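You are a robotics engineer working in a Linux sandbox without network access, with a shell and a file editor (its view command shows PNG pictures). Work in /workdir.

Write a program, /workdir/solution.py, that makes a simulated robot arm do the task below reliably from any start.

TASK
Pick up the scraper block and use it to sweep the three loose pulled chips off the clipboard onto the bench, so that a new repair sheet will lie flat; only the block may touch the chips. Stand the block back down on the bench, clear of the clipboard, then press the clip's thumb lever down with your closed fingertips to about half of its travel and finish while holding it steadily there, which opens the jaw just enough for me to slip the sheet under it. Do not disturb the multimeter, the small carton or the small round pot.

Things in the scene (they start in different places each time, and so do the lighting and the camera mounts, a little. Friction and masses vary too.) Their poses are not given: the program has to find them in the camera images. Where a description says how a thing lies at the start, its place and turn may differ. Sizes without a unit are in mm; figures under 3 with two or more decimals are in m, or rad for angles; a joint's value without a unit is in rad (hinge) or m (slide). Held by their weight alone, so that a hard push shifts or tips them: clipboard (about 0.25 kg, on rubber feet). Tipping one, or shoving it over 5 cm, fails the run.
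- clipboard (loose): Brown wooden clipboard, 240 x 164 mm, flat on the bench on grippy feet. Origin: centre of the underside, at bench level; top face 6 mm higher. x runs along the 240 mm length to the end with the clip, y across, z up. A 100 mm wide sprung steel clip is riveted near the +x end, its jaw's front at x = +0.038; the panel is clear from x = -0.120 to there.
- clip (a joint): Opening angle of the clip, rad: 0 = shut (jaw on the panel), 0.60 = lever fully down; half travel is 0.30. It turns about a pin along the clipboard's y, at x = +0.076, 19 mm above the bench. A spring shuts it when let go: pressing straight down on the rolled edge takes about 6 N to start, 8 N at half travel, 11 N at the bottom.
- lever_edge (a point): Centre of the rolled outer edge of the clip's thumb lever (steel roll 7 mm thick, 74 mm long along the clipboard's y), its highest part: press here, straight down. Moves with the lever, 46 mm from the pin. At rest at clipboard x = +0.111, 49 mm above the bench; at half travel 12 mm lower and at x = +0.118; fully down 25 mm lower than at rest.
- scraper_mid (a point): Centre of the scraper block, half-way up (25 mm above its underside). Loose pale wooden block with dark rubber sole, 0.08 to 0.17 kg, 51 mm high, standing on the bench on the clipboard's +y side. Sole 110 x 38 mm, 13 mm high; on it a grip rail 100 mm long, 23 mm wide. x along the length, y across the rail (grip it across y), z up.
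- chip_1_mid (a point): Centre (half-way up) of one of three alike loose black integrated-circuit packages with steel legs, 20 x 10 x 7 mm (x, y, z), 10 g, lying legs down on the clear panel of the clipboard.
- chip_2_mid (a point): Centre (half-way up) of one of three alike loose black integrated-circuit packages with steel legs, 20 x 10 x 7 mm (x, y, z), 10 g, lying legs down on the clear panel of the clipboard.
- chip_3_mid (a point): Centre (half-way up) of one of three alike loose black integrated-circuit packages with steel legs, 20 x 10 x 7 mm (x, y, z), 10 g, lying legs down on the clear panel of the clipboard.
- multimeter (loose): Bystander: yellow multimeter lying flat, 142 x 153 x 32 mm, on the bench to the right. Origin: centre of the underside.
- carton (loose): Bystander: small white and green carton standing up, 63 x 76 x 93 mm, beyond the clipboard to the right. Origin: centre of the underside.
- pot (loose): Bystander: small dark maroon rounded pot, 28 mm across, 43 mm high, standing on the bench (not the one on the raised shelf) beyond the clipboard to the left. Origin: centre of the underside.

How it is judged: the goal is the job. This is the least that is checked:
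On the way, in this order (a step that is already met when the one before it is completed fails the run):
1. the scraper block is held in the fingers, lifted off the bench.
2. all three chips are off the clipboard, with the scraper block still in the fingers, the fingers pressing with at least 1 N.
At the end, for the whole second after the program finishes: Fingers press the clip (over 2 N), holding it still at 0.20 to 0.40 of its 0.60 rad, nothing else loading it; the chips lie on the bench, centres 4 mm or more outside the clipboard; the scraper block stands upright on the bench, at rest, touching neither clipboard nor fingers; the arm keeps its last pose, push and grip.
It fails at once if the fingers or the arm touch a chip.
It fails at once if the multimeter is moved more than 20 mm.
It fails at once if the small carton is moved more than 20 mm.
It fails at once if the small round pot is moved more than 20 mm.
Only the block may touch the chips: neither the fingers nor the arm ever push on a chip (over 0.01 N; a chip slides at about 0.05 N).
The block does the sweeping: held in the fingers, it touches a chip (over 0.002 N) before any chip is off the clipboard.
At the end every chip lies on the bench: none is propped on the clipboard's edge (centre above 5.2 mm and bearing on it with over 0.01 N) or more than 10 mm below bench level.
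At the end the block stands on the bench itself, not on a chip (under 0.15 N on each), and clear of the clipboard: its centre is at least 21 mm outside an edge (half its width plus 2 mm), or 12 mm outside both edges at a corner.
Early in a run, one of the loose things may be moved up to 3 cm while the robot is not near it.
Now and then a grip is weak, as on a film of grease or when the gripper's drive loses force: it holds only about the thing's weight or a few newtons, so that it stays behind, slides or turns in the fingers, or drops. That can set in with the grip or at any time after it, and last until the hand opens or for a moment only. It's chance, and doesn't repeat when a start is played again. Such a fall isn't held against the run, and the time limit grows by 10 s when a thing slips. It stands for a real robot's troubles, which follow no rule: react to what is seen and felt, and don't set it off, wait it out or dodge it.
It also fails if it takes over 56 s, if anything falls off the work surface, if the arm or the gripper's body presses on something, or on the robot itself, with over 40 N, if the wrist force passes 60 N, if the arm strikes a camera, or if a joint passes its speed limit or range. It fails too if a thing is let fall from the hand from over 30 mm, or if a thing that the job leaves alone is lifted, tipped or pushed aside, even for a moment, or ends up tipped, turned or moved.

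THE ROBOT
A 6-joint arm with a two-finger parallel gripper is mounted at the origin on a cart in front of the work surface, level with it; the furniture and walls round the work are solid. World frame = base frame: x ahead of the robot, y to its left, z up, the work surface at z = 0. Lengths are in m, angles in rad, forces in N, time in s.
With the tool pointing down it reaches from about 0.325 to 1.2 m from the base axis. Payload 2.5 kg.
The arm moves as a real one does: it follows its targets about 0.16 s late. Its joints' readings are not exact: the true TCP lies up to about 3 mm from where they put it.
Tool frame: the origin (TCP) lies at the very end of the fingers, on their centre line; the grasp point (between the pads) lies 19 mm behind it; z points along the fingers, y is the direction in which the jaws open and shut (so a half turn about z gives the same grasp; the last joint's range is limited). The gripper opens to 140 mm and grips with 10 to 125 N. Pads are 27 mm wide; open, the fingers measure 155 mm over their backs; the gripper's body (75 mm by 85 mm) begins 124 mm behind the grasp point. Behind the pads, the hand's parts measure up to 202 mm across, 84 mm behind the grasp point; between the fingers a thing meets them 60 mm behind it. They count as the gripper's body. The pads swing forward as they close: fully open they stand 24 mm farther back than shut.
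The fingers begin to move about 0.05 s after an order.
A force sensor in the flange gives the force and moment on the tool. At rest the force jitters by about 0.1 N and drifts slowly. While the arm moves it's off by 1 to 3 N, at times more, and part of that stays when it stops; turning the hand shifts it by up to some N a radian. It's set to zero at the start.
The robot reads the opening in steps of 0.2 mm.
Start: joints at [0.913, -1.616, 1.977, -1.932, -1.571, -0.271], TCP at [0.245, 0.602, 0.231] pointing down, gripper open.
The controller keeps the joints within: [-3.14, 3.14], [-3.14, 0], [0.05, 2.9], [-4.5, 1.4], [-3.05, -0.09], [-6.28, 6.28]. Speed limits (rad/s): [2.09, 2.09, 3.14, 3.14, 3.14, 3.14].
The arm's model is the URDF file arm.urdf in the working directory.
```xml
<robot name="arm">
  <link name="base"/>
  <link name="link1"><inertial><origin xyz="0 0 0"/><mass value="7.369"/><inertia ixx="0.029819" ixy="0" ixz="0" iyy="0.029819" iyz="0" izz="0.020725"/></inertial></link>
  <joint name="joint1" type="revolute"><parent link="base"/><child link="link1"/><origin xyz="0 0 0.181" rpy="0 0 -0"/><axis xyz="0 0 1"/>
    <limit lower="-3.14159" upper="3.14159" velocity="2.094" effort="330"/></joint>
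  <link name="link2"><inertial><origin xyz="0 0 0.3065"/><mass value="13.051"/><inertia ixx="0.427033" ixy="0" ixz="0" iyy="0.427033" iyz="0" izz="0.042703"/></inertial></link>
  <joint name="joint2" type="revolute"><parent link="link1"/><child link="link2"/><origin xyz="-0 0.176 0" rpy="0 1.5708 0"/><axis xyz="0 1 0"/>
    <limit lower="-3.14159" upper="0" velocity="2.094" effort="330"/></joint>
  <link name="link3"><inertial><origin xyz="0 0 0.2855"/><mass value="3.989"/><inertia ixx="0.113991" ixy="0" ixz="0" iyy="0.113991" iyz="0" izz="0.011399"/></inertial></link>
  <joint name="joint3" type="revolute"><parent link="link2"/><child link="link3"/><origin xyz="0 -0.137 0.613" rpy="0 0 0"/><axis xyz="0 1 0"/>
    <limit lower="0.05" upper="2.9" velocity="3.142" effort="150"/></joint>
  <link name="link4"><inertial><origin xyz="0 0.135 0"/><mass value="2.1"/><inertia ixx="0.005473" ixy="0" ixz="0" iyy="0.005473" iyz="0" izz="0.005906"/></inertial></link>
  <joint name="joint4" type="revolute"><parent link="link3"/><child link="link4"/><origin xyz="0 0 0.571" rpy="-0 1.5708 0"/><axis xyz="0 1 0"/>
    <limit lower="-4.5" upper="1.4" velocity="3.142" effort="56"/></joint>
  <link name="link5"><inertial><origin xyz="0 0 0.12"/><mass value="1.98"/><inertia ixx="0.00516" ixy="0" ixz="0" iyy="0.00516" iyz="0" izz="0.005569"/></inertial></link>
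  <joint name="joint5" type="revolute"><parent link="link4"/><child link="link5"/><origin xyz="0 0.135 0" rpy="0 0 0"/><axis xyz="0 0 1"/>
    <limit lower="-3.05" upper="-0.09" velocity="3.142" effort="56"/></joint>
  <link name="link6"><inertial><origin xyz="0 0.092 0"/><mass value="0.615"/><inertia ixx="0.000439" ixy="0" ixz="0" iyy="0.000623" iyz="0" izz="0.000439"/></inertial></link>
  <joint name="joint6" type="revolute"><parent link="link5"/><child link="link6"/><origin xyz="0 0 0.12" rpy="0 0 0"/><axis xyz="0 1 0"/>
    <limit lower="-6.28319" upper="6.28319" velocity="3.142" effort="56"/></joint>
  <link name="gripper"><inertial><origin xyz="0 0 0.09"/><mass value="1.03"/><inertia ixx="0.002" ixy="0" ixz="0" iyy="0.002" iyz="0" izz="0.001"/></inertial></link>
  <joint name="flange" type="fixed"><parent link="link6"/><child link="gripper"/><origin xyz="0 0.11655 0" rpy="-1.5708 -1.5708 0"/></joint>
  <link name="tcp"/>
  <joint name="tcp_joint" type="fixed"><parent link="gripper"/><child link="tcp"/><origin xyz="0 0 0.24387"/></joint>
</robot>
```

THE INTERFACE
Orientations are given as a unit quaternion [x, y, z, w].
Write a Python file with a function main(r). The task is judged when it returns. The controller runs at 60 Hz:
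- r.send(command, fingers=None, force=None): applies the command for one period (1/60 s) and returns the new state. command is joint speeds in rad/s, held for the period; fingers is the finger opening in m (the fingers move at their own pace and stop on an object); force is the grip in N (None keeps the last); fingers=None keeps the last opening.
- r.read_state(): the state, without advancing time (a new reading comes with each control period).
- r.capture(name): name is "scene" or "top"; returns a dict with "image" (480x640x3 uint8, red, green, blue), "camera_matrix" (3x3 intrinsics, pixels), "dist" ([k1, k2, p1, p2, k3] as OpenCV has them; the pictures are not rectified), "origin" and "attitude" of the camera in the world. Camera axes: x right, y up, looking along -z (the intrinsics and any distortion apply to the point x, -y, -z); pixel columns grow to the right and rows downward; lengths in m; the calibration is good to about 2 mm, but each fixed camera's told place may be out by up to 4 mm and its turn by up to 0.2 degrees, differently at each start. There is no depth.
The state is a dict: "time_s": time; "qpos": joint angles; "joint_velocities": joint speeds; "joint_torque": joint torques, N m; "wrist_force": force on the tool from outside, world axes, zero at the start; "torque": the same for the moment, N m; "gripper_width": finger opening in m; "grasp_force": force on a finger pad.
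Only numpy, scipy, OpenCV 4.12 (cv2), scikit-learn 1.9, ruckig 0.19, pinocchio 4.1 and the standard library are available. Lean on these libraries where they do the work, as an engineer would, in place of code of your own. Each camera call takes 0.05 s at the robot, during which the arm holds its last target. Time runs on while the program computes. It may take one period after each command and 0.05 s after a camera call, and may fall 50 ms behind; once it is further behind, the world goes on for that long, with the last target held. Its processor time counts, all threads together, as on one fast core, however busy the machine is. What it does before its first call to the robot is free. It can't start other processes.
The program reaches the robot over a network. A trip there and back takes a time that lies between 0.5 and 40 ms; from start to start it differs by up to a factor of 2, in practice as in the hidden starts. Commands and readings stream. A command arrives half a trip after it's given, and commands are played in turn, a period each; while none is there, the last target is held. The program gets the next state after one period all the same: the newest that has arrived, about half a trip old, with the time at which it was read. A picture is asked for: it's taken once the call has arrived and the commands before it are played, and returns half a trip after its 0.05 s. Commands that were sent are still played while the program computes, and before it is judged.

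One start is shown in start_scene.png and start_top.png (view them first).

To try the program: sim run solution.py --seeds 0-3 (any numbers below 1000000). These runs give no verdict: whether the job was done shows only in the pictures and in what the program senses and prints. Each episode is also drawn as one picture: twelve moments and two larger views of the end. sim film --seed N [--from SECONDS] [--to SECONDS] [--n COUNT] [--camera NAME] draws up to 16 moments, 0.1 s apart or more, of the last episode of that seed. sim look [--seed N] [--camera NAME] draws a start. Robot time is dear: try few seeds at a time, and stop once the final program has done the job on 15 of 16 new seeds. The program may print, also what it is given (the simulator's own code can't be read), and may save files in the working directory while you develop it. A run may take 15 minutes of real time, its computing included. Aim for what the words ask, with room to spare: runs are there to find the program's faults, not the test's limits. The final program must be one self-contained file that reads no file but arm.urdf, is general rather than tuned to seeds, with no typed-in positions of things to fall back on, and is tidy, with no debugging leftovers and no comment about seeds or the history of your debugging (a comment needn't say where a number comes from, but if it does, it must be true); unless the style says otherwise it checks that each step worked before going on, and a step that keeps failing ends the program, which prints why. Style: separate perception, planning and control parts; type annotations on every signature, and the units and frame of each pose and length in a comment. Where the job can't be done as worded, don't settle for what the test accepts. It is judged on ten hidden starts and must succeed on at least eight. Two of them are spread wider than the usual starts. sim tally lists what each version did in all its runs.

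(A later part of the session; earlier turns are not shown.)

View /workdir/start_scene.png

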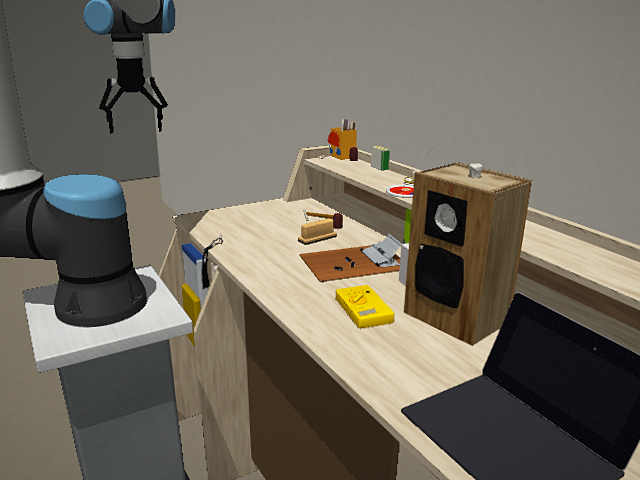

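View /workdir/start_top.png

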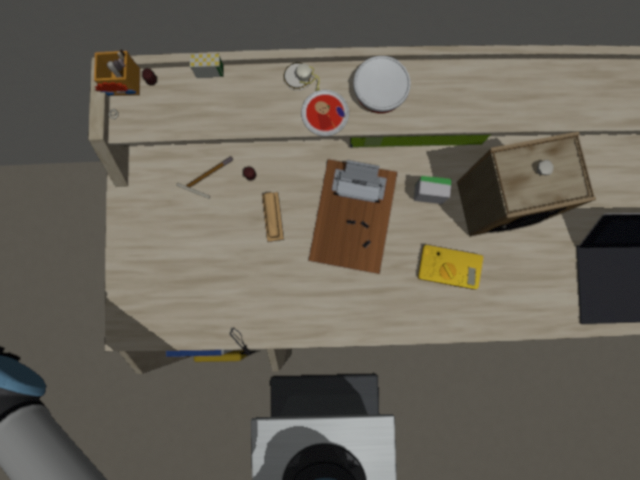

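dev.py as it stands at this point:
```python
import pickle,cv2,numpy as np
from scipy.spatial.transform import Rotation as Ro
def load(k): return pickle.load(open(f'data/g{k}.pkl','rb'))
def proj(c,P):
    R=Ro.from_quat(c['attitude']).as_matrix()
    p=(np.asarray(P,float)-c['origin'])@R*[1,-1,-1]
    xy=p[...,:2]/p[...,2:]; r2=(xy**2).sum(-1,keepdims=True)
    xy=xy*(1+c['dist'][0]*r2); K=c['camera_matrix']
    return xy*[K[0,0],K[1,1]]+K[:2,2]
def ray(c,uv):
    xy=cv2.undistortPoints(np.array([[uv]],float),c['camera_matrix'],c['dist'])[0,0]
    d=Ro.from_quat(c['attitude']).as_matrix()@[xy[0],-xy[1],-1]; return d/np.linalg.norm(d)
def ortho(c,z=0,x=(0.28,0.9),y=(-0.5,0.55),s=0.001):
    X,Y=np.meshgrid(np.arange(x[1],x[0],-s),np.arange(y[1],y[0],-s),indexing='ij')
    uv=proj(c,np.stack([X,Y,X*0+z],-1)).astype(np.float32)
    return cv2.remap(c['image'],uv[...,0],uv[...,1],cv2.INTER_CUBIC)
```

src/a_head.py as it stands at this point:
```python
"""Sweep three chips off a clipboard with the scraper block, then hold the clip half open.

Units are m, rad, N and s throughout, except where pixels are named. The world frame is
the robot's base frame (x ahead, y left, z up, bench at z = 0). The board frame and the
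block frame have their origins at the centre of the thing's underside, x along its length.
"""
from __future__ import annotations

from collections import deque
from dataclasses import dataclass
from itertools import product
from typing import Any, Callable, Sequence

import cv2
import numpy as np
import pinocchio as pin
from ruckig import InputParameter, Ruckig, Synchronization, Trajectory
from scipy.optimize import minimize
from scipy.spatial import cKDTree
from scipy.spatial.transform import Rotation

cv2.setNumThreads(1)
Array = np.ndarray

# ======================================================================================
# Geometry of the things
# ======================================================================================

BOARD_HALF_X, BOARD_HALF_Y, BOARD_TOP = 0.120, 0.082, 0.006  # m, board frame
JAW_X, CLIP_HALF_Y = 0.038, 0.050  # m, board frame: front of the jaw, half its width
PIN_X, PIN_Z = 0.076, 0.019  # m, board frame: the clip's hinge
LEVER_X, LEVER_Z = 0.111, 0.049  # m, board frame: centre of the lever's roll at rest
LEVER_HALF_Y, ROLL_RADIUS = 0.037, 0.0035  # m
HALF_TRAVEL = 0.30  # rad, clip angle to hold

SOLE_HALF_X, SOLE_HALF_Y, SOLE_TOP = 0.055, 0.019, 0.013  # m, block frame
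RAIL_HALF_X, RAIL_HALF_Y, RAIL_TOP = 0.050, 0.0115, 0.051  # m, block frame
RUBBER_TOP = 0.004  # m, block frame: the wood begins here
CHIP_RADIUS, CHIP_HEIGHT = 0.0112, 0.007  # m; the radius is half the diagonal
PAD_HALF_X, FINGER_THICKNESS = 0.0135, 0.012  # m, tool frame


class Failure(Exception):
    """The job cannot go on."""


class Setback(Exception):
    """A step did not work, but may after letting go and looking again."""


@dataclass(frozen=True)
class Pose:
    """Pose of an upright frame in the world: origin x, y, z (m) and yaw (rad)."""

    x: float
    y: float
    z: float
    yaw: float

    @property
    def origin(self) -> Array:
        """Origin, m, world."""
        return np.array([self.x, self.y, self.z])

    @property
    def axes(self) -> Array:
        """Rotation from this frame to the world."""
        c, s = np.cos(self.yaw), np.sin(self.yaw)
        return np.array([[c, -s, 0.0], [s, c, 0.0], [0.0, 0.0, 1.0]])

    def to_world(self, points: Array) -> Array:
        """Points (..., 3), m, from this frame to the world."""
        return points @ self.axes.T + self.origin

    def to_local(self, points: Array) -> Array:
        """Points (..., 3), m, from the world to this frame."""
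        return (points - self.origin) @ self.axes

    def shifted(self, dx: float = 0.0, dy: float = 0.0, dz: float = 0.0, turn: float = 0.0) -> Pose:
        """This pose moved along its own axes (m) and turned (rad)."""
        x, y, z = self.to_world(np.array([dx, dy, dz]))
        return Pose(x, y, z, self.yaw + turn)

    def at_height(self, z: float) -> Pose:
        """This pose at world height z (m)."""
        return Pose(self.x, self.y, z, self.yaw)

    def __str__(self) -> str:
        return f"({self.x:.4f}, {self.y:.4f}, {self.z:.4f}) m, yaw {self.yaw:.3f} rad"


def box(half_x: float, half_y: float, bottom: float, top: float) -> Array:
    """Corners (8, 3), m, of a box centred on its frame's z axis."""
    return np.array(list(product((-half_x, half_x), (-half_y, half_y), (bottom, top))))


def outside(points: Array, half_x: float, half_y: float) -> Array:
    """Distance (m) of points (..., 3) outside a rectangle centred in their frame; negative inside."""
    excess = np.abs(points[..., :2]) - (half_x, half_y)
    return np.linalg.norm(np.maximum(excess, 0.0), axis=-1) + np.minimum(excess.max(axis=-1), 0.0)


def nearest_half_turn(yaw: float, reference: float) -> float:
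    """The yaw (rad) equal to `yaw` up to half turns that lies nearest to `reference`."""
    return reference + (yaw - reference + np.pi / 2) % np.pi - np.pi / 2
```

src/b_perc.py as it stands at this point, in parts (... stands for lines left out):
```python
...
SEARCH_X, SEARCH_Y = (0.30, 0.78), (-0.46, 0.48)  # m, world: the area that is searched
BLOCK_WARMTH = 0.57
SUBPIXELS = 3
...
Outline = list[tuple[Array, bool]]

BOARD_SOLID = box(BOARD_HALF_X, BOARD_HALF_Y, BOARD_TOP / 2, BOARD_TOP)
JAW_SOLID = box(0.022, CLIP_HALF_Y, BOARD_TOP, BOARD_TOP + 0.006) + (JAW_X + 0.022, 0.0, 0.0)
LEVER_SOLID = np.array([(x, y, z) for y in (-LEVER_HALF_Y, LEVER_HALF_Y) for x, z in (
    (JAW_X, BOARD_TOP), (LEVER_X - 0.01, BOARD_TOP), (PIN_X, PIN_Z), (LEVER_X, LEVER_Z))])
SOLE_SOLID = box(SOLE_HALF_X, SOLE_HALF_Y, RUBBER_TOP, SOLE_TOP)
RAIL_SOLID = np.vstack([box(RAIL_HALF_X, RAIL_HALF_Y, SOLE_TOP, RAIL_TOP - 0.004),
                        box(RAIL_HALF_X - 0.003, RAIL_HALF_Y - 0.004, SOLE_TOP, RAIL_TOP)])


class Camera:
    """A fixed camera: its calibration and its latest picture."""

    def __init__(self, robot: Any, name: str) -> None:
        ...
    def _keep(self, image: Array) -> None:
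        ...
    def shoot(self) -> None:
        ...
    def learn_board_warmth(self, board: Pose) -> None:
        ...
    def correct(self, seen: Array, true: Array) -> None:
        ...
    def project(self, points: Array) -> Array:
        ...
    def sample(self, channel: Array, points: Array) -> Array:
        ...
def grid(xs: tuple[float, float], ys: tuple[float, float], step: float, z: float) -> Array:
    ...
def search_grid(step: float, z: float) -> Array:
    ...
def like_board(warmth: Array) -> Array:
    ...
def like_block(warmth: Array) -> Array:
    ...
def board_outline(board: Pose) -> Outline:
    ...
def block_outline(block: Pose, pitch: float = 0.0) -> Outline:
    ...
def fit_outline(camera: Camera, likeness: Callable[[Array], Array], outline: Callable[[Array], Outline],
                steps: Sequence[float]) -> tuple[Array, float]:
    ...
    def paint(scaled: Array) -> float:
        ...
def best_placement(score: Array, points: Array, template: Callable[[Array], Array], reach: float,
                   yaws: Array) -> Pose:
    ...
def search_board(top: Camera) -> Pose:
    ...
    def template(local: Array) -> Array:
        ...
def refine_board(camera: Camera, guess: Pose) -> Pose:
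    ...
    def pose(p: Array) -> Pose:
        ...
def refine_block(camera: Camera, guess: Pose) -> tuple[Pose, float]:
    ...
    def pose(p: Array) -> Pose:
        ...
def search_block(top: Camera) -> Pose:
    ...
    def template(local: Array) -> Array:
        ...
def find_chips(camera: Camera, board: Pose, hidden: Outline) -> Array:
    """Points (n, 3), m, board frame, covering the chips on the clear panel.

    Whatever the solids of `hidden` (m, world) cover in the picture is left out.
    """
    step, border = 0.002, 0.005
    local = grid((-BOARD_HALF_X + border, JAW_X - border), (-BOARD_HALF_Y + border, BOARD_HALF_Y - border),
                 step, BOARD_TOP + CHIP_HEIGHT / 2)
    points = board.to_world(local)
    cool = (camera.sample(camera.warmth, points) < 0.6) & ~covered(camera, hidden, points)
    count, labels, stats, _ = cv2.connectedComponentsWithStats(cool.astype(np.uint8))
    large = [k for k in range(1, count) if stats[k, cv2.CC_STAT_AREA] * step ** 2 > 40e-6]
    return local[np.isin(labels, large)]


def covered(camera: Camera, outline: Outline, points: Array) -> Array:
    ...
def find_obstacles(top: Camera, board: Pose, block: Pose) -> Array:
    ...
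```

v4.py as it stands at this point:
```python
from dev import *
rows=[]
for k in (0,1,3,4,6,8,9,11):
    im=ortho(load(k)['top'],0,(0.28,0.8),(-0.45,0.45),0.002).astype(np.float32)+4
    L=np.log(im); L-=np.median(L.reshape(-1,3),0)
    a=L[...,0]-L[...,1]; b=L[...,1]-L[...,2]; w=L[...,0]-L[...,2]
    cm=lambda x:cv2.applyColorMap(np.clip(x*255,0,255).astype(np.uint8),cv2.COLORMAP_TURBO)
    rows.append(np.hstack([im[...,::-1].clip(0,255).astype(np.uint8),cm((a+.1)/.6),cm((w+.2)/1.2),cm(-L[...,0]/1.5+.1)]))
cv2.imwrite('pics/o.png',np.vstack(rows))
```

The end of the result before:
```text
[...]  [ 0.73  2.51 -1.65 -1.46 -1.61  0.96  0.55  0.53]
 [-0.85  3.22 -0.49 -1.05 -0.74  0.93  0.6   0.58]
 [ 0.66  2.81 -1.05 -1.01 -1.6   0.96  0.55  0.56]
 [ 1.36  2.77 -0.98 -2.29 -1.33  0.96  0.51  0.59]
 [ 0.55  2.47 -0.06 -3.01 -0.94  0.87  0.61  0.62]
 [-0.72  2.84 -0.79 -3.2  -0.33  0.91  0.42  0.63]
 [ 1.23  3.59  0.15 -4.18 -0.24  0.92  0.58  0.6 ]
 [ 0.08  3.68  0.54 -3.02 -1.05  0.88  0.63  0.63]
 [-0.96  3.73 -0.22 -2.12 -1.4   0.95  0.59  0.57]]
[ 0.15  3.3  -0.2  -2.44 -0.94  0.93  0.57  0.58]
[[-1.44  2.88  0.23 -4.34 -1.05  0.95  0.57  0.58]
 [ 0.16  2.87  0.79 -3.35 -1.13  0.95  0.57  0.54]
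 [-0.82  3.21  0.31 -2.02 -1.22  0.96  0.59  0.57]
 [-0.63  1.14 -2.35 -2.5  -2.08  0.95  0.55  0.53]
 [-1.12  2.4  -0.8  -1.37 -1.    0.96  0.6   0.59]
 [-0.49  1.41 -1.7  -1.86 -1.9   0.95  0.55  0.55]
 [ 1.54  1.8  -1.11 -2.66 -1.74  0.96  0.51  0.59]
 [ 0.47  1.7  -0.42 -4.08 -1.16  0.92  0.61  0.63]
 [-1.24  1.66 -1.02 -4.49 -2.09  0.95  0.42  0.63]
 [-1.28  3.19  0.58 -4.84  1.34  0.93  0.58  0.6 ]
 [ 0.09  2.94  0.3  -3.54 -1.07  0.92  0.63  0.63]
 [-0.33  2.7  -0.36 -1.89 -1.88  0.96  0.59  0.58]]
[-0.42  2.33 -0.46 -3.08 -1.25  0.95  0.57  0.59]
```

```bash
cd /workdir; python - <<'E'
import re
p='src/a_head.py'; s=open(p).read()
s=s.replace("RUBBER_TOP = 0.004","RUBBER_TOP = 0.006").replace("0.0135, 0.012  #","0.0135, 0.0075  #")
open(p,'w').write(s)
p='src/b_perc.py'; s=open(p).read()
s=s.replace("""RAIL_SOLID = np.vstack([box(RAIL_HALF_X, RAIL_HALF_Y, SOLE_TOP, RAIL_TOP - 0.004),
                        box(RAIL_HALF_X - 0.003, RAIL_HALF_Y - 0.004, SOLE_TOP, RAIL_TOP)])""","""RAIL_SOLID = np.vstack([box(RAIL_HALF_X - 0.002, RAIL_HALF_Y, SOLE_TOP, RAIL_TOP - 0.004),  # rounded
                        box(RAIL_HALF_X - 0.005, RAIL_HALF_Y - 0.004, SOLE_TOP, RAIL_TOP)])""")
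s=s.replace("step, BOARD_TOP + CHIP_HEIGHT / 2)","step, BOARD_TOP)").replace("step, border = 0.002, 0.005","step, border = 0.002, 0.006")
open(p,'w').write(s)
E
cat > src/d_ctrl.py <<'E'
# ======================================================================================
# Control
#
# The tool always points down. Its pose is the TCP's, with x along the pads' width, so
# that a held block has the tool's yaw.
# ======================================================================================

PERIOD = 1 / 60  # s
TOOL_DOWN = np.diag([1.0, -1.0, -1.0])
JOINT_SPEED_CAP = 0.7 * np.array([2.09, 2.09, 3.14, 3.14, 3.14, 3.14])  # rad/s
TURN_SPEED = 1.5  # rad/s
GRIP_FORCE = 60.0  # N
BUMP_FORCE = 15.0  # N, a change that stops a move


class Arm:
    """Straight-line, force-watched motion of the tool, and the fingers."""

    def __init__(self, make_model: Callable[[], pin.Model], robot: Any) -> None:
        self._model = make_model()
        self._data = self._model.createData()
        self._tcp = self._model.getFrameId("tcp")
        self._robot = robot
        self.state = robot.read_state()
        self._joints = np.array(self.state["qpos"], float)  # rad, the controller's target
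        self._opening = float(self.state["gripper_width"])  # m, as ordered
        self._forces = deque([np.array(self.state["wrist_force"])], maxlen=12)
        self.target = self._forward(self._joints, 0.0)  # world

    def _forward(self, joints: Array, near_yaw: float) -> Pose:
        pin.framesForwardKinematics(self._model, self._data, joints)
        frame = self._data.oMf[self._tcp]
        yaw = np.arctan2(frame.rotation[1, 0], frame.rotation[0, 0])
        return Pose(*frame.translation, near_yaw + (yaw - near_yaw + np.pi) % (2 * np.pi) - np.pi)

    def _inverse(self, pose: Pose) -> Array:
        joints, rotation = self._joints.copy(), pose.axes @ TOOL_DOWN
        for _ in range(2):
            jacobian = pin.computeFrameJacobian(self._model, self._data, joints, self._tcp, pin.LOCAL_WORLD_ALIGNED)
            frame = pin.updateFramePlacement(self._model, self._data, self._tcp)
            error = np.concatenate([pose.origin - frame.translation, pin.log3(rotation @ frame.rotation.T)])
            joints += np.linalg.solve(jacobian, error)
        if np.any(joints < self._model.lowerPositionLimit) or np.any(joints > self._model.upperPositionLimit):
            raise Failure(f"the tool pose {pose} is out of reach")
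        return joints

    @property
    def pose(self) -> Pose:
        """Measured world pose of the tool."""
        return self._forward(np.array(self.state["qpos"]), self.target.yaw)

    @property
    def width(self) -> float:
        """Measured opening of the fingers, m."""
        return float(self.state["gripper_width"])

    def force(self, samples: int = 2) -> Array:
        """Force on the tool, N, world, averaged over the latest readings."""
        return np.mean(list(self._forces)[-samples:], axis=0)

    def step(self, pose: Pose) -> None:
        """Aim the tool at a world pose for one period."""
        speeds = (self._inverse(pose) - self._joints) / PERIOD
        speeds /= max(1.0, np.max(np.abs(speeds) / JOINT_SPEED_CAP))
        self._joints += speeds * PERIOD
        self.target = pose
        self.state = self._robot.send(speeds, fingers=self._opening, force=GRIP_FORCE)
        self._forces.append(np.array(self.state["wrist_force"]))

    def hold(self, duration: float) -> None:
        """Keep the target for a time, s."""
        for _ in range(round(duration / PERIOD)):
            self.step(self.target)

    def settle(self) -> None:
        """Wait until the tool has caught up with its target."""
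        for _ in range(45):
            self.step(self.target)
            pose = self.pose
            if np.linalg.norm(pose.origin - self.target.origin) < 0.0005 and abs(pose.yaw - self.target.yaw) < 0.005:
                return

    def _travel(self, goal: Pose, speed: float, acceleration: float, stop: Callable[[], bool]) -> bool:
        """Go straight to a world pose (m/s, m/s^2). If `stop` fires, halt where the tool is: True."""
        start = self.target
        change = np.append(goal.origin - start.origin, goal.yaw - start.yaw)
        length, turn = max(np.linalg.norm(change[:3]), 1e-4), max(abs(change[3]), 1e-3)
        request, profile = InputParameter(1), Trajectory(1)
        request.current_position, request.target_position = [0.0], [1.0]
        request.max_velocity = [min(speed / length, TURN_SPEED / turn)]
        request.max_acceleration = [min(acceleration / length, 4 * TURN_SPEED / turn)]
        request.max_jerk = [12 * request.max_acceleration[0]]
        Ruckig(1).calculate(request, profile)
        for time in np.arange(1, np.ceil(profile.duration / PERIOD) + 1) * PERIOD:
            share = profile.at_time(min(time, profile.duration))[0][0]
            self.step(Pose(*(np.append(start.origin, start.yaw) + share * change)))
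            if stop():
                self.step(self.pose)
                return True
        return False

    def move(self, goal: Pose, speed: float, acceleration: float = 1.0, limit: float = BUMP_FORCE) -> None:
        """Move to a world pose (m/s, m/s^2); a change of force above `limit` (N) is a setback."""
        before = self.force(4)
        if self._travel(goal, speed, acceleration, lambda: np.linalg.norm(self.force(3) - before) > limit):
            self.hold(0.3)
            raise Setback(f"the tool met resistance at {self.pose}")

    def probe(self, lowest: float, speed: float, threshold: float) -> float | None:
        """Descend (m/s) until the tool is pushed up by `threshold` (N) or is at world height `lowest` (m).

        Returns the tool's height at the touch, or None without one.
        """
        self.settle()
        self.hold(0.1)
        before = self.force(6)[2]
        touched = self._travel(self.target.at_height(lowest), speed, 0.3, lambda: self.force()[2] - before > threshold)
        return self.target.z if touched else None

    def order_fingers(self, opening: float) -> None:
        """Set the opening (m) that the fingers go to during the next motion."""
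        self._opening = opening

    def move_fingers(self, opening: float) -> None:
        """Order an opening (m) and wait until the fingers stand still."""
        self._opening = opening
        widths = deque(maxlen=8)
        self.hold(0.15)
        for _ in range(150):
            self.step(self.target)
            widths.append(self.width)
            if len(widths) == widths.maxlen and np.ptp(widths) < 0.0005:
                return


E
cat > src/wrap.py <<'E'

# ---- development recorder ----
import pickle as _pk, glob as _gl, traceback as _tb
_main = main
class _Rec:
    def __init__(s, r): s.r=r; s.log=[]; s.pics=[]; s.last=None
    def read_state(s): s.last=s.r.read_state(); return s.last
    def send(s,c,fingers=None,force=None):
        st=s.r.send(c,fingers=fingers,force=force); s.last=st; s.log.append((np.array(c),fingers,st)); return st
    def capture(s,n):
        c=s.r.capture(n); s.pics.append((n,s.last,c)); return c
def main(r):
    global REC
    REC=rec=_Rec(r)
    try: _main(rec)
    except Exception: _tb.print_exc(); print(_tb.format_exc())
    for n in ('top','scene'): rec.capture(n)
    k=len(_gl.glob('data/r*.pkl')); print('saved',k,'t',rec.last['time_s'])
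    _pk.dump((rec.log,rec.pics),open(f'data/r{k}.pkl','wb'))
E
cat > src/exp1.py <<'E'
def main(r):
    arm=Arm(lambda: pin.buildModelFromUrdf("arm.urdf"), r); home=arm.target; print(home)
    T=lambda m: print(round(arm.state['time_s'],2),m,arm.pose,arm.force(4).round(1),arm.width,round(arm.state['grasp_force'],1))
    top,sc=Camera(r,'top'),Camera(r,'scene')
    b=search_board(top); top.learn_board_warmth(b); sc.learn_board_warmth(b)
    b=refine_board(top,b); bs=refine_board(sc,b); kb,q=refine_block(top,search_block(top)); sc.correct(bs.origin,b.origin)
    ch=find_chips(top,b,[])
    yaw=nearest_half_turn(kb.yaw,arm.target.yaw); g=Pose(kb.x,kb.y,0.019,yaw); flip=nearest_half_turn(b.yaw,yaw)
    arm.order_fingers(0.08)
    arm.move(g.at_height(.075),.5,1.2); arm.settle(); T('hover'); sc.shoot(); top.shoot()
    print(kb,refine_block(sc,kb)[0])
    arm.move(g,.1); arm.settle(); T('down'); arm.move_fingers(0); T('closed'); sc.shoot()
    arm.move(g.at_height(.059),.15); arm.settle(); T('lift'); sc.shoot()
    xc=min((ch[:,0].min()+ch[:,0].max())/2,-.025)
    s=b.shifted(xc,ch[:,1].max()+.019+.02); s=Pose(s.x,s.y,.019+.016,flip)
    arm.move(s,.2); arm.settle(); T('start'); sc.shoot(); top.shoot()
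    arm.move(s.at_height(.019+.009),.05)
    z=arm.probe(.019+.003,.005,3); T(f'touch {z}')
    arm.move(s.at_height(z+.0015),.03); arm.settle(); T('up'); sc.shoot()
    e=b.shifted(xc,-.082-.02+.019); e=Pose(e.x,e.y,z+.0015,flip)
    arm.move(e,.1); arm.settle(); T('swept'); sc.shoot()
    m=b.shifted(xc,0); arm.move(Pose(m.x,m.y,.039,flip),.15); arm.settle(); sc.shoot(); T('mid')
    arm.move(g.at_height(.035),.2); arm.move(g.at_height(.023),.08); z=arm.probe(.015,.006,3); T(f'set {z}')
    arm.move_fingers(.06); T('open'); arm.move(g.at_height(.085),.2); arm.order_fingers(0.0)
    arm.move(Pose(home.x,home.y,home.z,yaw),.5,1.2); arm.settle(); top.shoot(); sc.shoot(); T('look')
    b2=refine_board(top,b); print(b,b2,len(find_chips(top,b2,[])))
    p=b2.shifted(LEVER_X); p=Pose(p.x,p.y,.07,flip)
    arm.move(p,.5,1.2); arm.settle(); sc.shoot(); T('over lever'); arm.move(p.at_height(.058),.05)
    z=arm.probe(.04,.008,2.5); T(f'lever {z}'); arm.settle(); T('s'); sc.shoot()
    p=b2.shifted(LEVER_X+.007); arm.move(Pose(p.x,p.y,z-.012,flip),.015); arm.hold(1); T('pressed'); sc.shoot()
E
cat src/a_head.py src/b_perc.py src/d_ctrl.py src/exp1.py src/wrap.py > exp.py; sim run exp.py --seeds 0
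```

```text
seed 0: ran (23.57 s)
  peaks (forces smoothed over 0.04 s; joint_speed as a share of its limit): {'wrist_N': 15.62, 'joint_speed': 0.46}
  printed:
    (0.2452, 0.6020, 0.2312) m, yaw 1.184 rad
    2.08 hover (0.5952, 0.1395, 0.0751) m, yaw -0.108 rad [ 4.1 -4.1 -0.3] 0.07999 0.0
    (0.5955, 0.1392, 0.0000) m, yaw -0.109 rad (0.5978, 0.1425, 0.0000) m, yaw -0.078 rad
    3.17 down (0.5954, 0.1392, 0.0194) m, yaw -0.109 rad [ 4.4 -4.5 -0.3] 0.07999 0.0
    3.58 closed (0.5958, 0.1392, 0.0193) m, yaw -0.109 rad [ 4.3 -4.2  3.7] 0.02109 59.1
    4.4 lift (0.5954, 0.1392, 0.0585) m, yaw -0.109 rad [ 3.9 -4.5 -2.1] 0.02109 58.6
    5.7 start (0.5307, 0.0169, 0.0350) m, yaw -0.295 rad [ 4.1 -5.2 -1.4] 0.02109 58.5
    7.25 touch 0.02443364545320953 (0.5305, 0.0165, 0.0244) m, yaw -0.295 rad [ 1.6 -4.7  3.5] 0.02109 59.7
    7.53 up (0.5305, 0.0165, 0.0255) m, yaw -0.295 rad [ 4.3 -5.2 -1.5] 0.02109 58.6
    9.31 swept (0.4934, -0.1056, 0.0259) m, yaw -0.296 rad [ 4.2 -5.1 -1.1] 0.02109 58.6
    10.41 mid (0.5172, -0.0270, 0.0388) m, yaw -0.295 rad [ 4.  -5.8 -1.5] 0.02109 58.6
    13.09 set 0.019265364397984097 (0.5954, 0.1391, 0.0192) m, yaw -0.109 rad [ 0.5 -4.8  6.5] 0.02109 60.3
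    13.44 open (0.5954, 0.1392, 0.0193) m, yaw -0.109 rad [ 4.2 -4.5  0.4] 0.06004 0.0
    16.04 look (0.2455, 0.6016, 0.2311) m, yaw -0.109 rad [ 4.1 -4.5 -0. ] 0.0 0.0
    (0.5529, -0.0374, 0.0000) m, yaw -0.295 rad (0.5529, -0.0374, 0.0000) m, yaw -0.295 rad 0
    18.54 over lever (0.6588, -0.0693, 0.0701) m, yaw -0.295 rad [ 4.  -5.3  0.3] 0.0 0.0
    20.06 lever 0.05335304874021368 (0.6592, -0.0697, 0.0533) m, yaw -0.295 rad [ 3.4 -5.   3.5] 0.0 2.6
    20.07 s (0.6592, -0.0698, 0.0532) m, yaw -0.295 rad [ 3.2 -4.8  4.7] 0.0 2.7
    22.12 pressed (0.6665, -0.0719, 0.0420) m, yaw -0.295 rad [ 3.9 -4.1  8.7] -0.0 4.1
    saved 0 t 22.125
seed 0 drawn, picture: /workdir/pics/film_13_0.png
1 run
```

View /workdir/pics/film_13_0.png

```bash
cd /workdir; cat > pv.py <<'E'
import sys,pickle,cv2,numpy as np,pinocchio as pin
from dev import proj
M=pin.buildModelFromUrdf('arm.urdf');D=M.createData();F=M.getFrameId('tcp')
def fk(q):
    pin.framesForwardKinematics(M,D,np.array(q)); f=D.oMf[F]; return np.append(f.translation,np.arctan2(f.rotation[1,0],f.rotation[0,0]))
def rl(k): return pickle.load(open(f'data/r{k}.pkl','rb'))
if __name__=='__main__':
  log,pics=rl(sys.argv[1]); L=[]
  for n,st,c in pics:
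    p=fk(st['qpos'])[:3] if st else np.array([.5,0,0])
    if p[1]>.45: p=np.array([.52,-.03,0])
    u,v=proj(c,p).astype(int); h=45 if n=='scene' else 75
    im=cv2.resize(cv2.getRectSubPix(c['image'],(2*h,2*h),(int(u),int(v)))[...,::-1],(360,360),interpolation=cv2.INTER_CUBIC)
    cv2.putText(im,f"{st['time_s']:.1f}" if st else '',(3,15),0,.5,(255,0,0)); L.append(im)
  while len(L)%5: L.append(L[0]*0)
  cv2.imwrite('pics/o.png',np.vstack([np.hstack(L[i:i+5]) for i in range(0,len(L),5)]))
E
python pv.py 0; python -c "import matplotlib; print('mpl')"; python - <<'E'
from pv import *
log,pics=rl(0)
q=np.array(log[0][2]['qpos'])
for i,(c,f,s) in enumerate(log):
    q=q+c/60; t=s['time_s']
    if (7.0<t<9.4 or 19.9<t<21.6 or 12.9<t<13.2) and i%3==0: print(round(t,2),(fk(q)[:3]*1e3).round(1),(fk(s['qpos'])[:3]*1e3).round(1),s['wrist_force'].round(1),s['torque'].round(2))
E
```

View /workdir/pics/o.png

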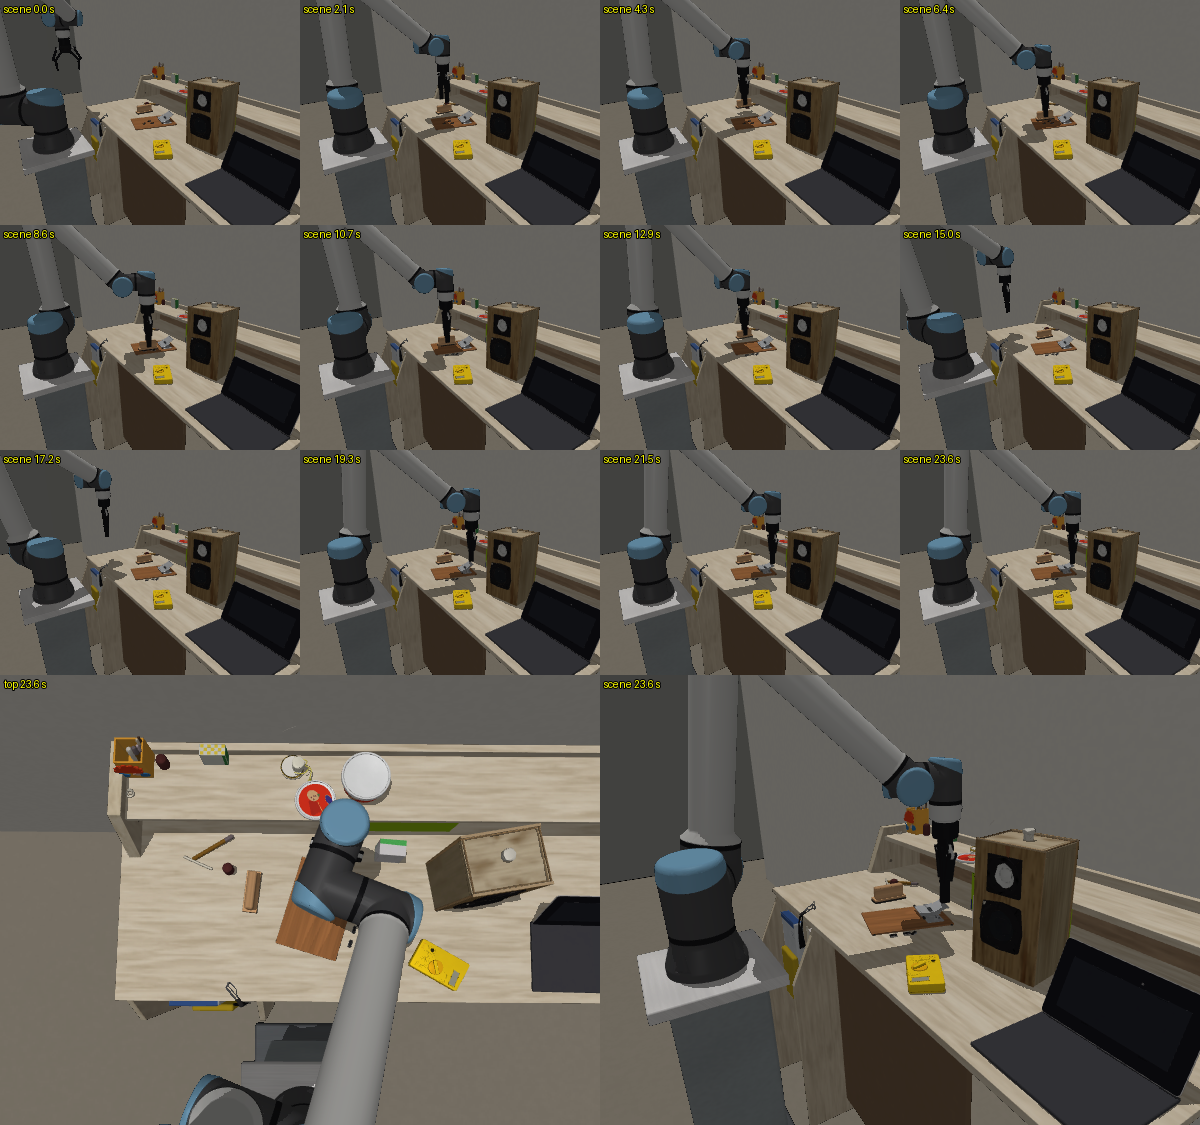

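```text
7.02 [530.6  16.4  24.9] [530.4  16.5  25.5] [ 3.9 -5.2 -1.3] [-0.17 -0.15 -0.04]
7.07 [530.6  16.4  24.6] [530.5  16.5  25.3] [ 3.9 -5.3 -1.2] [-0.16 -0.14 -0.05]
7.12 [530.6  16.4  24.4] [530.5  16.5  25. ] [ 3.9 -5.1 -1.2] [-0.17 -0.15 -0.05]
7.17 [530.6  16.4  24.1] [530.5  16.5  24.8] [ 4.  -5.  -0.9] [-0.16 -0.16 -0.06]
7.22 [530.6  16.4  23.9] [530.5  16.5  24.5] [ 3.2 -5.   0.2] [-0.13  0.03 -0.06]
7.27 [530.5  16.5  24.4] [530.5  16.4  24.4] [-3.5 -3.7 12.6] [ 0.37  2.25 -0.09]
7.32 [530.5  16.5  25. ] [530.5  16.4  24.4] [-1.9 -4.2  9.7] [ 0.24  1.83 -0.09]
7.37 [530.6  16.4  25.8] [530.5  16.5  24.5] [ 3.2 -4.9  0.1] [-0.11  0.1  -0.06]
7.42 [530.6  16.4  25.9] [530.4  16.5  24.7] [ 3.7 -5.1 -1.6] [-0.18 -0.15 -0.06]
7.47 [530.6  16.4  25.9] [530.4  16.5  25.1] [ 4.1 -5.4 -1.5] [-0.19 -0.17 -0.07]
7.52 [530.6  16.4  25.9] [530.5  16.5  25.4] [ 4.3 -5.3 -1.5] [-0.16 -0.17 -0.06]
7.62 [530.5  16.4  25.9] [530.5  16.5  25.7] [ 4.2 -5.1 -1.9] [-0.17 -0.16 -0.07]
7.67 [530.2  15.3  25.9] [530.5  16.5  25.8] [ 4.3 -5.  -1.6] [-0.15 -0.17 -0.06]
7.72 [529.3  12.2  25.9] [530.4  16.2  25.8] [ 4.3 -4.6 -1.8] [-0.09 -0.19 -0.06]
7.78 [527.9   7.7  25.9] [530.1  15.2  25.8] [ 4.6 -4.  -1.6] [-0.01 -0.22 -0.06]
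7.83 [526.4   2.9  25.9] [529.4  13.1  25.8] [ 4.6 -4.1 -1.8] [-0.06 -0.2  -0.05]
7.88 [525.   -1.9  25.9] [528.5  10.   25.8] [ 4.6 -4.  -1.2] [-0.09 -0.17 -0.06]
7.92 [523.5  -6.7  25.9] [527.4   6.3  25.8] [ 4.2 -4.  -1. ] [-0.13 -0.17 -0.05]
7.97 [522.1 -11.5  25.9] [526.1   2.   25.8] [ 3.7 -5.1 -1.6] [-0.14 -0.17 -0.06]
8.03 [520.6 -16.2  25.9] [524.8  -2.4  25.8] [ 4.2 -4.8 -2.1] [-0.15 -0.19 -0.05]
8.07 [519.2 -21.   25.9] [523.4  -7.   25.8] [ 4.4 -4.2 -1.7] [-0.15 -0.16 -0.06]
8.12 [517.7 -25.8  25.9] [522.  -11.7  25.8] [ 3.7 -4.8 -1.2] [-0.15 -0.17 -0.07]
8.18 [516.3 -30.6  25.9] [520.5 -16.4  25.8] [ 3.7 -4.6 -1.4] [-0.16 -0.17 -0.05]
8.22 [514.8 -35.4  25.9] [519.1 -21.2  25.8] [ 3.7 -4.8 -0.9] [-0.16 -0.16 -0.05]
8.28 [513.3 -40.2  25.9] [517.6 -26.   25.9] [ 4.3 -5.  -1.5] [-0.17 -0.15 -0.06]
8.32 [511.9 -45.   25.9] [516.2 -30.7  25.8] [ 4.2 -6.2 -0.9] [-0.14 -0.18 -0.05]
8.38 [510.4 -49.7  25.9] [514.7 -35.5  25.8] [ 3.9 -5.7 -1.8] [-0.16 -0.16 -0.07]
8.43 [509.  -54.5  25.9] [513.3 -40.3  25.8] [ 4.  -5.3 -1.2] [-0.15 -0.17 -0.05]
8.47 [507.5 -59.3  25.9] [511.8 -45.1  25.8] [ 3.9 -5.  -1.2] [-0.07 -0.19 -0.06]
8.53 [506.1 -64.1  25.9] [510.4 -49.8  25.8] [ 4.  -4.4 -2. ] [-0.15 -0.17 -0.06]
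8.57 [504.6 -68.9  25.9] [508.9 -54.6  25.8] [ 4.2 -5.3 -2.2] [-0.14 -0.16 -0.06]
8.62 [503.2 -73.7  25.9] [507.5 -59.4  25.8] [ 4.1 -6.1 -2.2] [-0.15 -0.17 -0.06]
8.68 [501.7 -78.4  25.9] [506.  -64.2  25.8] [ 4.3 -5.5 -2. ] [-0.14 -0.17 -0.06]
8.72 [500.2 -83.2  25.9] [504.5 -69.   25.8] [ 4.9 -4.9 -1.1] [-0.15 -0.18 -0.05]
8.78 [498.8 -88.   25.9] [503.1 -73.8  25.8] [ 5.5 -5.1 -1.7] [-0.14 -0.17 -0.05]
8.82 [497.3 -92.8  25.9] [501.6 -78.5  25.9] [ 4.1 -4.6 -2.5] [-0.14 -0.17 -0.06]
8.88 [495.9 -97.6  25.9] [500.2 -83.3  25.8] [ 3.9 -5.  -2.2] [-0.13 -0.17 -0.07]
8.93 [ 494.5 -102.1   25.9] [498.7 -88.1  25.8] [ 3.7 -5.3 -1. ] [-0.17 -0.16 -0.06]
8.97 [ 493.6 -105.    25.9] [497.3 -92.8  25.8] [ 4.  -6.2 -0.8] [-0.19 -0.15 -0.06]
9.03 [ 493.3 -106.    25.9] [496.  -97.1  25.9] [ 3.7 -6.  -0.8] [-0.27 -0.15 -0.05]
9.07 [ 493.3 -106.    25.9] [ 495.  -100.5   25.9] [ 3.7 -6.3 -1. ] [-0.28 -0.12 -0.05]
9.12 [ 493.3 -106.    25.9] [ 494.3 -102.8   25.9] [ 4.  -5.6 -0.9] [-0.23 -0.15 -0.05]
9.18 [ 493.3 -106.    25.9] [ 493.8 -104.1   25.9] [ 4.  -5.4 -1.2] [-0.2  -0.16 -0.05]
9.22 [ 493.3 -106.    25.9] [ 493.6 -104.9   25.9] [ 3.9 -5.4 -1.4] [-0.17 -0.17 -0.05]
9.28 [ 493.3 -106.    25.9] [ 493.4 -105.4   25.9] [ 4.1 -4.9 -0.8] [-0.15 -0.18 -0.06]
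9.38 [ 493.3 -106.    25.9] [ 493.3 -105.8   25.9] [ 4.4 -4.9 -1. ] [-0.14 -0.18 -0.06]
12.93 [595.5 139.2  19.3] [595.3 139.2  20.1] [ 4.2 -4.5 -1.2] [-0.15 -0.15 -0.05]
12.97 [595.5 139.2  19. ] [595.3 139.2  19.8] [ 4.4 -4.5 -1.1] [-0.15 -0.16 -0.05]
13.03 [595.5 139.2  18.7] [595.4 139.2  19.5] [ 4.3 -4.8 -1.2] [-0.15 -0.17 -0.05]
13.07 [595.5 139.2  18.4] [595.4 139.2  19.3] [-1.3 -5.   9.5] [-0.23  1.83 -0.05]
13.12 [595.4 139.2  19.3] [595.4 139.1  19.2] [-5.5 -5.1 16.4] [-0.26  3.15 -0.06]
13.18 [595.4 139.2  19.3] [595.4 139.2  19.2] [ 4.2 -4.6  0.3] [-0.18 -0.15 -0.06]
19.93 [659.1 -69.7  53. ] [659.1 -69.7  54.2] [ 4.1 -5.4  0.6] [-0.17 -0.16 -0.06]
19.98 [659.1 -69.7  52.6] [659.1 -69.7  53.8] [ 4.1 -5.5  0.4] [-0.16 -0.16 -0.06]
20.02 [659.1 -69.7  52.2] [659.1 -69.7  53.4] [ 3.8 -5.1  2.9] [-0.13 -0.06 -0.07]
20.07 [659.1 -69.7  53.4] [659.2 -69.8  53.2] [ 3.2 -4.6  5.6] [-0.    0.22 -0.06]
20.18 [659.2 -69.8  53.2] [659.2 -69.8  53.3] [ 2.4 -4.5  5.1] [ 0.08  0.54 -0.06]
20.23 [659.6 -69.9  52.5] [659.2 -69.8  53.3] [ 1.8 -4.3  4.8] [ 0.08  0.64 -0.06]
20.27 [659.9 -70.   51.9] [659.3 -69.8  53.2] [ 1.9 -4.7  4.8] [ 0.08  0.63 -0.06]
20.32 [660.3 -70.1  51.2] [659.6 -69.8  52.9] [ 2.3 -4.4  5.1] [ 0.09  0.57 -0.06]
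20.38 [660.7 -70.2  50.6] [659.9 -69.9  52.5] [ 2.5 -4.7  5.5] [ 0.1   0.45 -0.06]
20.43 [661.  -70.3  49.9] [660.2 -70.   52. ] [ 2.8 -4.6  5.6] [ 0.11  0.34 -0.07]
20.48 [661.4 -70.4  49.3] [660.6 -70.1  51.5] [ 3.2 -4.4  6.2] [ 0.16  0.22 -0.06]
20.52 [661.7 -70.5  48.6] [661.  -70.3  50.9] [ 3.5 -4.6  6.6] [ 0.16  0.11 -0.05]
20.57 [662.1 -70.6  48. ] [661.5 -70.4  50.3] [ 3.9 -4.4  6.8] [ 0.17  0.03 -0.07]
20.62 [662.5 -70.7  47.3] [661.9 -70.5  49.7] [ 4.  -4.3  6.8] [ 0.17 -0.05 -0.07]
20.68 [662.8 -70.8  46.7] [662.3 -70.6  49.1] [ 4.3 -4.4  7. ] [ 0.16 -0.12 -0.07]
20.73 [663.2 -71.   46. ] [662.7 -70.8  48.5] [ 4.  -4.2  7.2] [ 0.15 -0.18 -0.06]
20.77 [663.5 -71.1  45.4] [663.1 -70.9  47.9] [ 4.  -4.5  7.9] [ 0.15 -0.23 -0.06]
20.82 [663.9 -71.2  44.7] [663.5 -71.   47.3] [ 4.  -4.6  8.2] [ 0.14 -0.26 -0.05]
20.88 [664.3 -71.3  44.1] [663.9 -71.1  46.7] [ 4.4 -4.7  8.3] [ 0.16 -0.27 -0.07]
20.93 [664.6 -71.4  43.4] [664.2 -71.2  46. ] [ 3.9 -4.5  7.8] [ 0.14 -0.3  -0.06]
20.98 [665.  -71.5  42.8] [664.6 -71.4  45.4] [ 4.5 -4.5  8.1] [ 0.16 -0.29 -0.07]
21.02 [665.3 -71.6  42.1] [665.  -71.5  44.8] [ 4.1 -4.1  8.5] [ 0.16 -0.28 -0.06]
21.07 [665.7 -71.7  41.5] [665.4 -71.6  44.1] [ 4.5 -4.4  8.4] [ 0.18 -0.26 -0.05]
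21.12 [665.8 -71.7  41.4] [665.7 -71.7  43.5] [ 4.2 -4.3  8.7] [ 0.17 -0.24 -0.06]
21.18 [665.8 -71.7  41.4] [666.  -71.8  42.9] [ 4.1 -4.5  8.7] [ 0.17 -0.28 -0.06]
21.23 [665.8 -71.7  41.4] [666.2 -71.8  42.6] [ 4.6 -4.5  8.7] [ 0.2  -0.25 -0.06]
21.27 [665.8 -71.7  41.4] [666.3 -71.9  42.3] [ 4.2 -4.1  8.9] [ 0.2  -0.22 -0.05]
21.32 [665.8 -71.7  41.4] [666.4 -71.9  42.2] [ 4.1 -4.3  8.6] [ 0.2  -0.21 -0.05]
21.38 [665.8 -71.7  41.4] [666.4 -71.9  42.1] [ 3.9 -4.2  9. ] [ 0.2  -0.19 -0.06]
21.43 [665.8 -71.7  41.4] [666.4 -71.9  42.1] [ 4.1 -4.   8.7] [ 0.2  -0.18 -0.06]
21.48 [665.8 -71.7  41.4] [666.4 -71.9  42.1] [ 3.9 -4.   8.8] [ 0.2  -0.18 -0.07]
21.52 [665.8 -71.7  41.4] [666.4 -71.9  42.1] [ 4.  -3.9  8.7] [ 0.2  -0.17 -0.06]
21.57 [665.8 -71.7  41.4] [666.4 -71.9  42. ] [ 4.  -4.   8.7] [ 0.2  -0.18 -0.05]
Traceback (most recent call last):
  File "<string>", line 1, in <module>
    import matplotlib; print('mpl')
    ^^^^^^^^^^^^^^^^^
ModuleNotFoundError: No module named 'matplotlib'
```

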